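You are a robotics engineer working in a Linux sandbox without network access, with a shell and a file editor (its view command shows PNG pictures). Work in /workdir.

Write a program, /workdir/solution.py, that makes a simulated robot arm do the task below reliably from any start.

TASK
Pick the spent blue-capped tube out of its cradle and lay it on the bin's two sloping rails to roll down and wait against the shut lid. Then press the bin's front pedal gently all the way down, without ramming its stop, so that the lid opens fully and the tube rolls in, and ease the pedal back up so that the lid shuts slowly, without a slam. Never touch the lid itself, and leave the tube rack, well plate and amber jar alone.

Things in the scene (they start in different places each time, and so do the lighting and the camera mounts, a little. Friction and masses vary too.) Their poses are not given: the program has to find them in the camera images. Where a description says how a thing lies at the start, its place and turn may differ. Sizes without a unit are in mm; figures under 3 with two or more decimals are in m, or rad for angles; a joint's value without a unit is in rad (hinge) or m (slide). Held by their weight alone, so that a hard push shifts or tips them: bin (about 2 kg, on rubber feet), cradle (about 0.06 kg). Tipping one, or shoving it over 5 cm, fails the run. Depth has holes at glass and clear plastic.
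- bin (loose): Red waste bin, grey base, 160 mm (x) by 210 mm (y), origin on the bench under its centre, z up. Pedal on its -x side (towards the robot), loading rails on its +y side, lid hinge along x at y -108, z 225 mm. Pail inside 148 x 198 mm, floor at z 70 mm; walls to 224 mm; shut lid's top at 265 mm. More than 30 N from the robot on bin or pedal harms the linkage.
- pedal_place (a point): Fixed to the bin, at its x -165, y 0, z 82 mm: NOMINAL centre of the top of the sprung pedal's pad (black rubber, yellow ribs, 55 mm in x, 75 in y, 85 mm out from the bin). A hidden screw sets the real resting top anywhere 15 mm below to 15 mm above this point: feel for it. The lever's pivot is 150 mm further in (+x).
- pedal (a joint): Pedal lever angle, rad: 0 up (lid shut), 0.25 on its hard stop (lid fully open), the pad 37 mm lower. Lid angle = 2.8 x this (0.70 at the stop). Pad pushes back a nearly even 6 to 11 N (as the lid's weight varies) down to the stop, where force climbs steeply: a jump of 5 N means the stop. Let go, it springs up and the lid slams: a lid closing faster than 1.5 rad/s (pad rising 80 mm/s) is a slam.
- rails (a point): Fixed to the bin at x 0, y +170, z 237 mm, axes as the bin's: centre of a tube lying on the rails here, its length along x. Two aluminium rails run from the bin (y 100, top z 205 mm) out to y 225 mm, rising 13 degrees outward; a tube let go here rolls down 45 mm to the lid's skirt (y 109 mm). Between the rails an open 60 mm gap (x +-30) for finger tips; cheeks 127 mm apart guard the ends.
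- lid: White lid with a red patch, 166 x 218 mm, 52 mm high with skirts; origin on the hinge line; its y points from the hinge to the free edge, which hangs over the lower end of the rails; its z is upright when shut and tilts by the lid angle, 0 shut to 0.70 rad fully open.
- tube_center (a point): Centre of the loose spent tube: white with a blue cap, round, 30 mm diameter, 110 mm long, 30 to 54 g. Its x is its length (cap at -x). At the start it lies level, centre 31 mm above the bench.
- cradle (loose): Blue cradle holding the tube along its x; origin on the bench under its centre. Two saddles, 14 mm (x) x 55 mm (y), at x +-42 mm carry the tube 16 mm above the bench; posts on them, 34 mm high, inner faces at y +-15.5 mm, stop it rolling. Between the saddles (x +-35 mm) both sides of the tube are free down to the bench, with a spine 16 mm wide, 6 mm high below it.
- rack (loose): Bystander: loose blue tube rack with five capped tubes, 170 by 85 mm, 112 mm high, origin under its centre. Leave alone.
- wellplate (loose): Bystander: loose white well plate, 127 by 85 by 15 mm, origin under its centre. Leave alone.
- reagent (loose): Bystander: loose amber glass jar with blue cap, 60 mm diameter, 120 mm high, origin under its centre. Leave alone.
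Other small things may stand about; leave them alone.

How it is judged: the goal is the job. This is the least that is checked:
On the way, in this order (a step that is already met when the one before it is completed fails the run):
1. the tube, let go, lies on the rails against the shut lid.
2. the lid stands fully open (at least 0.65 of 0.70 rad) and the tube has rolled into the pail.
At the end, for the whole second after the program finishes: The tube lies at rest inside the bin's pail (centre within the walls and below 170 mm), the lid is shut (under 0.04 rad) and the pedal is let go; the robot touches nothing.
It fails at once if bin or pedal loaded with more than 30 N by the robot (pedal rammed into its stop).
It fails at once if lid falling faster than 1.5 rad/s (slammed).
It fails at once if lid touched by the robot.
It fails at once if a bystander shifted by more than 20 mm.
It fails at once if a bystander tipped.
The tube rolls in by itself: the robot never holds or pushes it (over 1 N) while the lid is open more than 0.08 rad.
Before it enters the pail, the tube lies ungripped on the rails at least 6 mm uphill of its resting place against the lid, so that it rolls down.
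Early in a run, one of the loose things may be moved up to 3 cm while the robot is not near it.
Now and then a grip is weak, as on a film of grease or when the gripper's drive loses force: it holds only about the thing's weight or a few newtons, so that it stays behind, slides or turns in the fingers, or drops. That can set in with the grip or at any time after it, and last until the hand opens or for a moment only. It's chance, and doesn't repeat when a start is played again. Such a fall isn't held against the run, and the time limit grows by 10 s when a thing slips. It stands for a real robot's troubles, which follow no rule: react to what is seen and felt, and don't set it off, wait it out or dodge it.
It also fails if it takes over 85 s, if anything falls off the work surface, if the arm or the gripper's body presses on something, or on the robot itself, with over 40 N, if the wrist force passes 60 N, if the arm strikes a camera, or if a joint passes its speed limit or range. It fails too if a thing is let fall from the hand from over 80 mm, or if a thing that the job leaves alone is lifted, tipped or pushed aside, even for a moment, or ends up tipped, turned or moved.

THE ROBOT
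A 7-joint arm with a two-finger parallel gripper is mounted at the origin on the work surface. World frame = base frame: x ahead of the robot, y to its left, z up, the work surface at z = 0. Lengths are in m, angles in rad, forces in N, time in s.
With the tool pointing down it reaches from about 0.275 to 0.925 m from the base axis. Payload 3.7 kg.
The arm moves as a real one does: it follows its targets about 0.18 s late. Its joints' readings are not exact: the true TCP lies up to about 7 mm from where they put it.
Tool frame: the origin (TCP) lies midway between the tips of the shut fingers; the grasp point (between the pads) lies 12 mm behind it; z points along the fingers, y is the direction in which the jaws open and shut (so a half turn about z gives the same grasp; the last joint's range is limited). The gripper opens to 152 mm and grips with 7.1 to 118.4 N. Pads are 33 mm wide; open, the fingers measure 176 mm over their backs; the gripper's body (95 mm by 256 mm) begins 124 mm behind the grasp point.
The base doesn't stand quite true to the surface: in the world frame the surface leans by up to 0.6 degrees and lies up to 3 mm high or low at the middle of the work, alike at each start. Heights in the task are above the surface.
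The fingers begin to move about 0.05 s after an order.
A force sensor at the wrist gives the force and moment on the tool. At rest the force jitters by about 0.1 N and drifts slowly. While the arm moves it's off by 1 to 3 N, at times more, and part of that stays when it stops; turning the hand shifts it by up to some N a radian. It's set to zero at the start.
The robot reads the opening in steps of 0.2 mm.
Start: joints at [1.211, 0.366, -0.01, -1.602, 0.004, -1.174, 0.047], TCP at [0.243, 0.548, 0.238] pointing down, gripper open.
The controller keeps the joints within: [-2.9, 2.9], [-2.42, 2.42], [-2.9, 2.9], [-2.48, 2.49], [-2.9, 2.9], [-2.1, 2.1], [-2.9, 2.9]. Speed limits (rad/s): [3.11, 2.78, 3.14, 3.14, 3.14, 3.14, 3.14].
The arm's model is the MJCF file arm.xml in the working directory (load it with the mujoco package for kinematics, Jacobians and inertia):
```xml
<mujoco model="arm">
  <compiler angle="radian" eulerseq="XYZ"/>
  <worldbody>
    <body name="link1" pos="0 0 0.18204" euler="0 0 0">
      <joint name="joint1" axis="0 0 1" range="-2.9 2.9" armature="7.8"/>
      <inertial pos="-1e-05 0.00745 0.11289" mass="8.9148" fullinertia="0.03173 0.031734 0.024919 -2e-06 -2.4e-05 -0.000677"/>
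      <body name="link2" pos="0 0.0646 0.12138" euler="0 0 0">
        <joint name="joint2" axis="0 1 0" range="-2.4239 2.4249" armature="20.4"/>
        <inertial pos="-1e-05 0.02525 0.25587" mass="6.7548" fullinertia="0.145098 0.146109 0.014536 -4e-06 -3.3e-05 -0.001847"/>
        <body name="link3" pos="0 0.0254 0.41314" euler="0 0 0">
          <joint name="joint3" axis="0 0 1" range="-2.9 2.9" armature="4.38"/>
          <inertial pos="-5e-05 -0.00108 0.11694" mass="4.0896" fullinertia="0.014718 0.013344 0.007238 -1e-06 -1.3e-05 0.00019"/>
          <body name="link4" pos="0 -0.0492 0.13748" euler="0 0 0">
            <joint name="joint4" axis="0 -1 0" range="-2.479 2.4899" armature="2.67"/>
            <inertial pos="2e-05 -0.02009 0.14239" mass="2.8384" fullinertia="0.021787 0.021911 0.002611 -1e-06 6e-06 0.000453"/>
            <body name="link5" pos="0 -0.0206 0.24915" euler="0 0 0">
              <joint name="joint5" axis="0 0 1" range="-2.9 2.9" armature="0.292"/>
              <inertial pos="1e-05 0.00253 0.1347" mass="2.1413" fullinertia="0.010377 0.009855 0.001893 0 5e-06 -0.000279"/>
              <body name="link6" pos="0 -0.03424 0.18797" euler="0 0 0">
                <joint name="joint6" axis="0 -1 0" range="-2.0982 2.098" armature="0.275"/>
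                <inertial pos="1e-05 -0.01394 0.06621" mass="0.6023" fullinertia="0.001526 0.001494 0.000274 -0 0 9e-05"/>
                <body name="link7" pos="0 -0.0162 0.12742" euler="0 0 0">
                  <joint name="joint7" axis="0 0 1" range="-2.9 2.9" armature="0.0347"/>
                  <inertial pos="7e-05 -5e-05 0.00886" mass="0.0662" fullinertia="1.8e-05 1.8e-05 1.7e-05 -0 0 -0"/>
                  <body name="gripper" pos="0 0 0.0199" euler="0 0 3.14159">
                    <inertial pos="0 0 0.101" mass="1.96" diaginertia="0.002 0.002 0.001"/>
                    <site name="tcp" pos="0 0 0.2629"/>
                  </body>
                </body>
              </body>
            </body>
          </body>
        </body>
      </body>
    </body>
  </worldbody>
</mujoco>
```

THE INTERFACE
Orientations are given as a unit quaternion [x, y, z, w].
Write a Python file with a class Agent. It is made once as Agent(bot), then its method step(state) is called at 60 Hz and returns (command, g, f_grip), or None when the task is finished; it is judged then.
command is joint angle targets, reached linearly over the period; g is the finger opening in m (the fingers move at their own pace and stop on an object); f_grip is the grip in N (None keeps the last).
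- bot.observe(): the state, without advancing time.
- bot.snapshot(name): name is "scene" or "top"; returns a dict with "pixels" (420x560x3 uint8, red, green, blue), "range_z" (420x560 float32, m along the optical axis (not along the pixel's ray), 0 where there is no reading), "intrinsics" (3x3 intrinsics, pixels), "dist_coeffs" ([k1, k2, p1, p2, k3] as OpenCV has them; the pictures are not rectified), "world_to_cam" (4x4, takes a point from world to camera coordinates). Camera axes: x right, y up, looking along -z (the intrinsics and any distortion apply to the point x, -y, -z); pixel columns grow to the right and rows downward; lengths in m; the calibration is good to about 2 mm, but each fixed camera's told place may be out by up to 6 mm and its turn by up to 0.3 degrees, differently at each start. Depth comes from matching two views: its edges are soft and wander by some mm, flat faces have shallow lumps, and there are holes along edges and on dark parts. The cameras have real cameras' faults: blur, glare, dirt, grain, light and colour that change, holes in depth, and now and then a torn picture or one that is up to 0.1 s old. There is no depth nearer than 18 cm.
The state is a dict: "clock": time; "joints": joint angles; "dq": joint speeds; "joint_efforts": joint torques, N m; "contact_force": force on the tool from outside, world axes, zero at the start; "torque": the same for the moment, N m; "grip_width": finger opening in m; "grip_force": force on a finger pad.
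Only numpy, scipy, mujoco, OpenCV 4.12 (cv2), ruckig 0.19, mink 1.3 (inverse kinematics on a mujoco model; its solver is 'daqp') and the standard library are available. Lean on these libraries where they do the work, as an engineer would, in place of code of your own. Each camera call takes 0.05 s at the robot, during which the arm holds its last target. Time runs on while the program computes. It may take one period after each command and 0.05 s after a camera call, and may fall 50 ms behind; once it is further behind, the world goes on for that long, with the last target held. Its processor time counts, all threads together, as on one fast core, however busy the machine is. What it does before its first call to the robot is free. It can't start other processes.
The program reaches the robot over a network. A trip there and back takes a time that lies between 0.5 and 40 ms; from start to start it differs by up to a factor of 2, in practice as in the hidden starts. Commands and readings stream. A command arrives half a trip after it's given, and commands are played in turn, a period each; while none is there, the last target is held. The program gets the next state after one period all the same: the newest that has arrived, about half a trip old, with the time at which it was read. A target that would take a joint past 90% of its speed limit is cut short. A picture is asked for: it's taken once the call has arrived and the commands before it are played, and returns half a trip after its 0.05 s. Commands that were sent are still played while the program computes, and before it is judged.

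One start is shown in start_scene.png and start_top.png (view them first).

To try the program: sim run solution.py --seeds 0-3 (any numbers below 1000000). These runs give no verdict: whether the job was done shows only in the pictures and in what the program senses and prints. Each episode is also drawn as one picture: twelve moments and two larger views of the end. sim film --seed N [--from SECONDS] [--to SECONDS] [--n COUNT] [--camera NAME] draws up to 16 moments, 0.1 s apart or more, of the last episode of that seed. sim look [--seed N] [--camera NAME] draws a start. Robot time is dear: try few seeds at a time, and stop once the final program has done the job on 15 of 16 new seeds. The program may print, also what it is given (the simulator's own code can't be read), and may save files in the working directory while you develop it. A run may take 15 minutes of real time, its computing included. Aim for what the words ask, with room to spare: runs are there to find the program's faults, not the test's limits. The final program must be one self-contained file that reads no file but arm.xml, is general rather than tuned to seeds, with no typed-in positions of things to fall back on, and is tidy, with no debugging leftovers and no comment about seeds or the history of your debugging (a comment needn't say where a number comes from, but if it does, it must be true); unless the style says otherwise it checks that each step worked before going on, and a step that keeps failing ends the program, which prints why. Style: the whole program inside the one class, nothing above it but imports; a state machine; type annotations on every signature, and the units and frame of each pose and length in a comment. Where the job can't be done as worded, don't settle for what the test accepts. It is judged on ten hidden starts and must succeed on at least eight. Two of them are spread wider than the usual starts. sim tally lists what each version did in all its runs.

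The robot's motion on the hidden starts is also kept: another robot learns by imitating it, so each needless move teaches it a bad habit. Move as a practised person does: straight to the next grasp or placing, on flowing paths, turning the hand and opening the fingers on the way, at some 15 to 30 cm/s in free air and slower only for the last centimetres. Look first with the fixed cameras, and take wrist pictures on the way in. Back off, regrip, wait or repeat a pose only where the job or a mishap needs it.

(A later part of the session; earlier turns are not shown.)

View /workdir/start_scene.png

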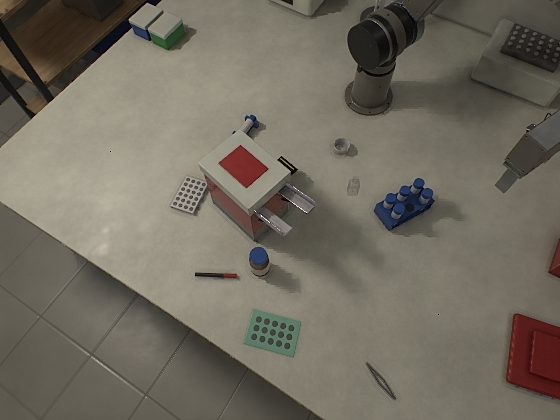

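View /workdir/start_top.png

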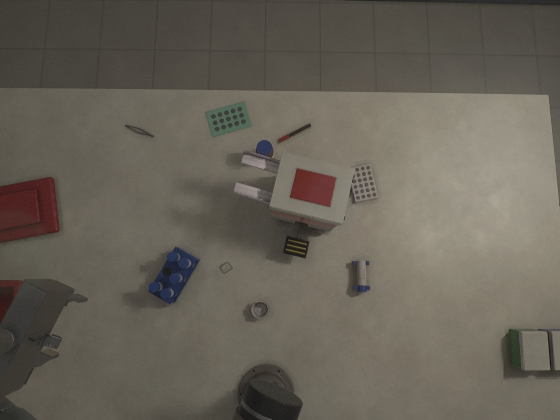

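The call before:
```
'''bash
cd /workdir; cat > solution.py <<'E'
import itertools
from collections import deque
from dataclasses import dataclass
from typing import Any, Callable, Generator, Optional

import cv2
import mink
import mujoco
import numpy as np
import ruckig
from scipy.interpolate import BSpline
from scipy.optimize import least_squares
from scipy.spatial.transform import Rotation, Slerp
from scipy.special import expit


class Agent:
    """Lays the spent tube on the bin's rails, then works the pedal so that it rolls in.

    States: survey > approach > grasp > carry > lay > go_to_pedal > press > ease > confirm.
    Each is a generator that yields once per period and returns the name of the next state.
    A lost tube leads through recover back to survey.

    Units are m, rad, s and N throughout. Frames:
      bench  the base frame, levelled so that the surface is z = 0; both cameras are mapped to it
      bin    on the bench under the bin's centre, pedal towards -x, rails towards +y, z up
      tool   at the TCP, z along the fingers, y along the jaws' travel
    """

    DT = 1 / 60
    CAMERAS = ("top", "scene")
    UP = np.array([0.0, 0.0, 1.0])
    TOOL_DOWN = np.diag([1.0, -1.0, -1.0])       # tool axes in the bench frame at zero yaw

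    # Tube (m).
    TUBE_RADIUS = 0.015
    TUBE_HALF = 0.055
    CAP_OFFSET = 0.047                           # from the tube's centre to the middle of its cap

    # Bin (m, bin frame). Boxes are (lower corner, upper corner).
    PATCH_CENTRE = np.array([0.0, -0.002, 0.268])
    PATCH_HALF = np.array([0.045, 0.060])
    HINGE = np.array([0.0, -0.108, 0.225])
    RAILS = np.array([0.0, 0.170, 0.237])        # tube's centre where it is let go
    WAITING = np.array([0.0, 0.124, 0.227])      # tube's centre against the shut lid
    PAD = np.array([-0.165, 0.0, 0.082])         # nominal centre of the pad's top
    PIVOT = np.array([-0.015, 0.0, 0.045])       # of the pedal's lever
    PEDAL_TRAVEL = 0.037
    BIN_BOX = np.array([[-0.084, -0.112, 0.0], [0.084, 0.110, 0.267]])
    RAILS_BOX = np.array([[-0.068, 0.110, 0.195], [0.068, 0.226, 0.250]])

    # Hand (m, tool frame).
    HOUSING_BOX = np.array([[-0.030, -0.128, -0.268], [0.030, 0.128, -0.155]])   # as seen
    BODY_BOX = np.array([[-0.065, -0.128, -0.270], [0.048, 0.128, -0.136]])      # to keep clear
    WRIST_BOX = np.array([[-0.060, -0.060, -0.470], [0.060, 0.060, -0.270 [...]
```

```text
0 0 bin [ 638.3 -106.3] -14.0 pad 92.7 tube [ 454.6 -456.2   29.4] 4.9 [102.] d [-0.7  2.   0.9] z [0. 0.] 0.06 vp [ 0. 40. 85.] 2799 L1.04 lid 0.000 False True [137   5  19   9   2   4   6]
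0 1 bin [ 638.2 -106.3] -14.0 pad 91.0 tube [ 455.8 -455.5   29.5] 4.8 [102.] d [-2.1 -1.4 -2.3] z [0. 0.] 0.06 vp [ 0. 40. 85.] 2838 L1.04 lid -0.004 False True 
0 2 bin [ 638.4 -106.3] -14.0 pad 91.6 tube [ 454.5 -455.4   29.8] 6.3 [102.] d [-1.2  2.2 -2. ] z [0. 0.] 0.06 vp [ 0. 40. 85.] 2785 L1.04 lid -0.001 False True 
1 0 bin [659.9 -17. ] 2.4 pad 70.3 tube [ 358.  -342.6   29.7] 33.2 [102.] d [-5.1  0.1  0.1] z [0. 0.] 0.06 vp [ 0.  0. 85.] 2761 L0.94 lid -0.003 False True [118   4  18   7   2   2   5]
1 1 bin [659.9 -16.9] 2.4 pad 69.9 tube [ 356.9 -343.2   30.1] 33.2 [102.] d [-5.4 -0.4 -1.7] z [0. 0.] 0.06 vp [ 0.  0. 85.] 2790 L0.94 lid 0.000 False True 
1 2 bin [659.9 -16.9] 2.4 pad 69.8 tube [ 358.4 -343.7   30.3] 31.7 [102.] d [-3.5 -1.  -2.1] z [0. 0.] 0.06 vp [ 0.  0. 85.] 2810 L0.94 lid -0.001 False True 
2 0 bin [689.8  64.9] 12.8 pad 77.6 tube [ 456.7 -441.7   31.3] 0.9 [102.] d [-4.  -4.   0.4] z [0. 0.] 0.06 vp [ 0. 40. 85.] 2756 L1.03 lid 0.001 False True [129   4  19   7   2   3   6]
2 1 bin [689.8  65.1] 12.8 pad 76.1 tube [ 457.3 -441.7   31.2] 3.1 [102.] d [-3.7 -3.2 -0.4] z [0. 0.] 0.06 vp [ 0. 40. 85.] 2790 L1.03 lid 0.003 False True 
2 2 bin [689.8  65. ] 12.8 pad 76.6 tube [ 455.2 -441.1   30.8] 2.1 [102.] d [-3.2 -2.5  0.6] z [0. 0.] 0.06 vp [ 0. 40. 85.] 2800 L1.03 lid 0.002 False True 
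3 0 bin [647.9 -77.6] -11.7 pad 84.8 tube [ 567.5 -351.2   29.9] 6.8 [102.] d [-5.7 -0.5 -1.7] z [0. 0.] 0.06 vp [-30.   0.  85.] 2670 L1.19 lid 0.004 False True [129   4  18   7   2   4 105]
3 1 bin [648.  -77.5] -11.7 pad 85.0 tube [ 566.9 -350.5   29.9] 9.0 [102.] d [-5.3  0.2 -1. ] z [0. 0.] 0.06 vp [-30.   0.  85.] 2723 L1.18 lid 0.006 False True 
3 2 bin [647.9 -77.5] -11.7 pad 85.9 tube [ 567.8 -351.1   29.9] 8.0 [102.] d [-3.   0.2 -1.9] z [0. 0.] 0.06 vp [-30.   0.  85.] 2677 L1.18 lid 0.005 False True 
4 0 bin [593.9  74.9] -12.2 pad 86.9 tube [ 482.2 -252.    30.5] 39.8 [102.] d [-5.   1.  -0.5] z [0. 0.] 0.06 vp [ 0.  0. 85.] 3067 L0.87 lid -0.007 False True [129   4  15   7   2   2  18]
4 1 bin [593.8  74.8] -12.2 pad 85.9 tube [ 482.9 -250.8   32.1] 39.7 [90.] d [-5.   1.3 -2.1] z [0. 0.] 0.06 vp [ 0.  0. 85.] 3029 L0.87 lid -0.007 False True 
4 2 bin [593.8  74.9] -12.2 pad 85.1 tube [ 482.7 -251.5   31.3] 40.3 [102.] d [-2.1  2.   1.3] z [0. 0.] 0.06 vp [ 0.  0. 85.] 3032 L0.87 lid -0.007 False True 
5 0 bin [627.8 -60.4] -6.3 pad 68.9 tube [ 502.2 -503.6   30.6] -37.5 [102.] d [ 3.4 -0.9 -1.4] z [0. 0.] 0.06 vp [ 0.  0. 85.] 2846 L1.19 lid -0.004 False True [126   4  17   7   2   2  20]
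5 1 bin [627.9 -60.2] -6.2 pad 69.9 tube [ 502.  -503.2   30.3] -37.1 [102.] d [ 4.4 -2.1 -0.2] z [0. 0.] 0.06 vp [ 0.  0. 85.] 2821 L1.19 lid -0.000 False True 
5 2 bin [627.8 -60.2] -6.3 pad 68.8 tube [ 503.3 -503.2   29.9] -36.3 [102.] d [2.7 0.2 0.3] z [0. 0.] 0.06 vp [ 0.  0. 85.] 2798 L1.18 lid -0.000 False True 
6 0 bin [618.6 -44.1] -3.4 pad 96.9 tube [ 427.2 -388.    31.1] 26.6 [102.] d [-5.2 -0.7 -1. ] z [0. 0.] 0.06 vp [ 0.  0. 85.] 2852 L0.99 lid -0.001 False True [134   5  19   9   2   2   6]
6 1 bin [618.6 -44.2] -3.3 pad 96.7 tube [ 427.2 -388.1   31. ] 24.7 [102.] d [-6.9 -0.3 -1.6] z [0. 0.] 0.06 vp [ 0.  0. 85.] 2882 L0.99 lid -0.001 False True 
6 2 bin [618.6 -44.2] -3.3 pad 97.2 tube [ 427.2 -387.9   30.3] 27.3 [102.] d [-7.1 -1.4 -2. ] z [0. 0.] 0.06 vp [ 0.  0. 85.] 2822 L0.99 lid -0.001 False True 
7 0 bin [597.9 -93.9] -7.8 pad 75.5 tube [ 477.5 -468.9   31.2] -6.4 [102.] d [-2.3  3.3  0.7] z [0. 0.] 0.06 vp [ 0.  0. 85.] 2640 L1.11 lid 0.003 False True [128   4  20   7   2   2  32]
7 1 bin [598.  -93.8] -7.8 pad 74.9 tube [ 478.  -468.9   30.6] -7.0 [102.] d [-4.1  2.9 -1.9] z [0. 0.] 0.06 vp [ 0.  0. 85.] 2650 L1.12 lid 0.000 False True 
7 2 bin [597.8 -93.8] -7.8 pad 75.8 tube [ 477.3 -469.5   30.3] -4.8 [102.] d [-3.4  1.8 -1.2] z [0. 0.] 0.06 vp [ 0.  0. 85.] 2575 L1.11 lid 0.003 False True 
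8 0 bin [672.2 151.7] 8.1 pad 92.7 tube [ 369.2 -424.8   28.7] -52.9 [102.] d [-1.1  3.6 -2.1] z [0. 0.] 0.06 vp [ 0.  0. 85.] 2671 L1.11 lid -0.004 False True [130   4  15   8   2   2   6]
8 1 bin [672.3 151.8] 8.1 pad 91.1 tube [ 369.  -424.7   29. ] -53.0 [102.] d [-1.7  4.2 -1. ] z [0. 0.] 0.06 vp [ 0.  0. 85.] 2706 L1.11 lid -0.003 False True 
8 2 bin [672.3 151.7] 8.1 pad 91.2 tube [ 368.8 -423.1   30.1] -53.3 [102.] d [-1.3  3.  -0.8] z [0. 0.] 0.06 vp [ 0.  0. 85.] 2730 L1.11 lid -0.005 False True 
9 0 bin [584.  -86.3] 7.9 pad 87.3 tube [ 455.8 -323.5   30.9] -37.3 [102.] d [-2.2 -3.  -4. ] z [ 8.3 11. ] 0.06 vp [-42.4 -56.4  82.5] 2664 L1.05 lid -0.004 False True [129   4  17   7   5   5   6]
Traceback (most recent call last):
  File "/workdir/off.py", line 21, in <module>
    a._map_clutter(v);tk();a.grip,o=a._plan_grasp();tk();vp=a._viewpoint();tk();p=a._route(vp,.03);tk()
                                                                                  ~~~~~~~~^^^^^^^^
  File "/workdir/solution.py", line 681, in _route
    raise self.Abort("there is no clear path for the hand")
solution.Agent.Abort: there is no clear path for the hand
```

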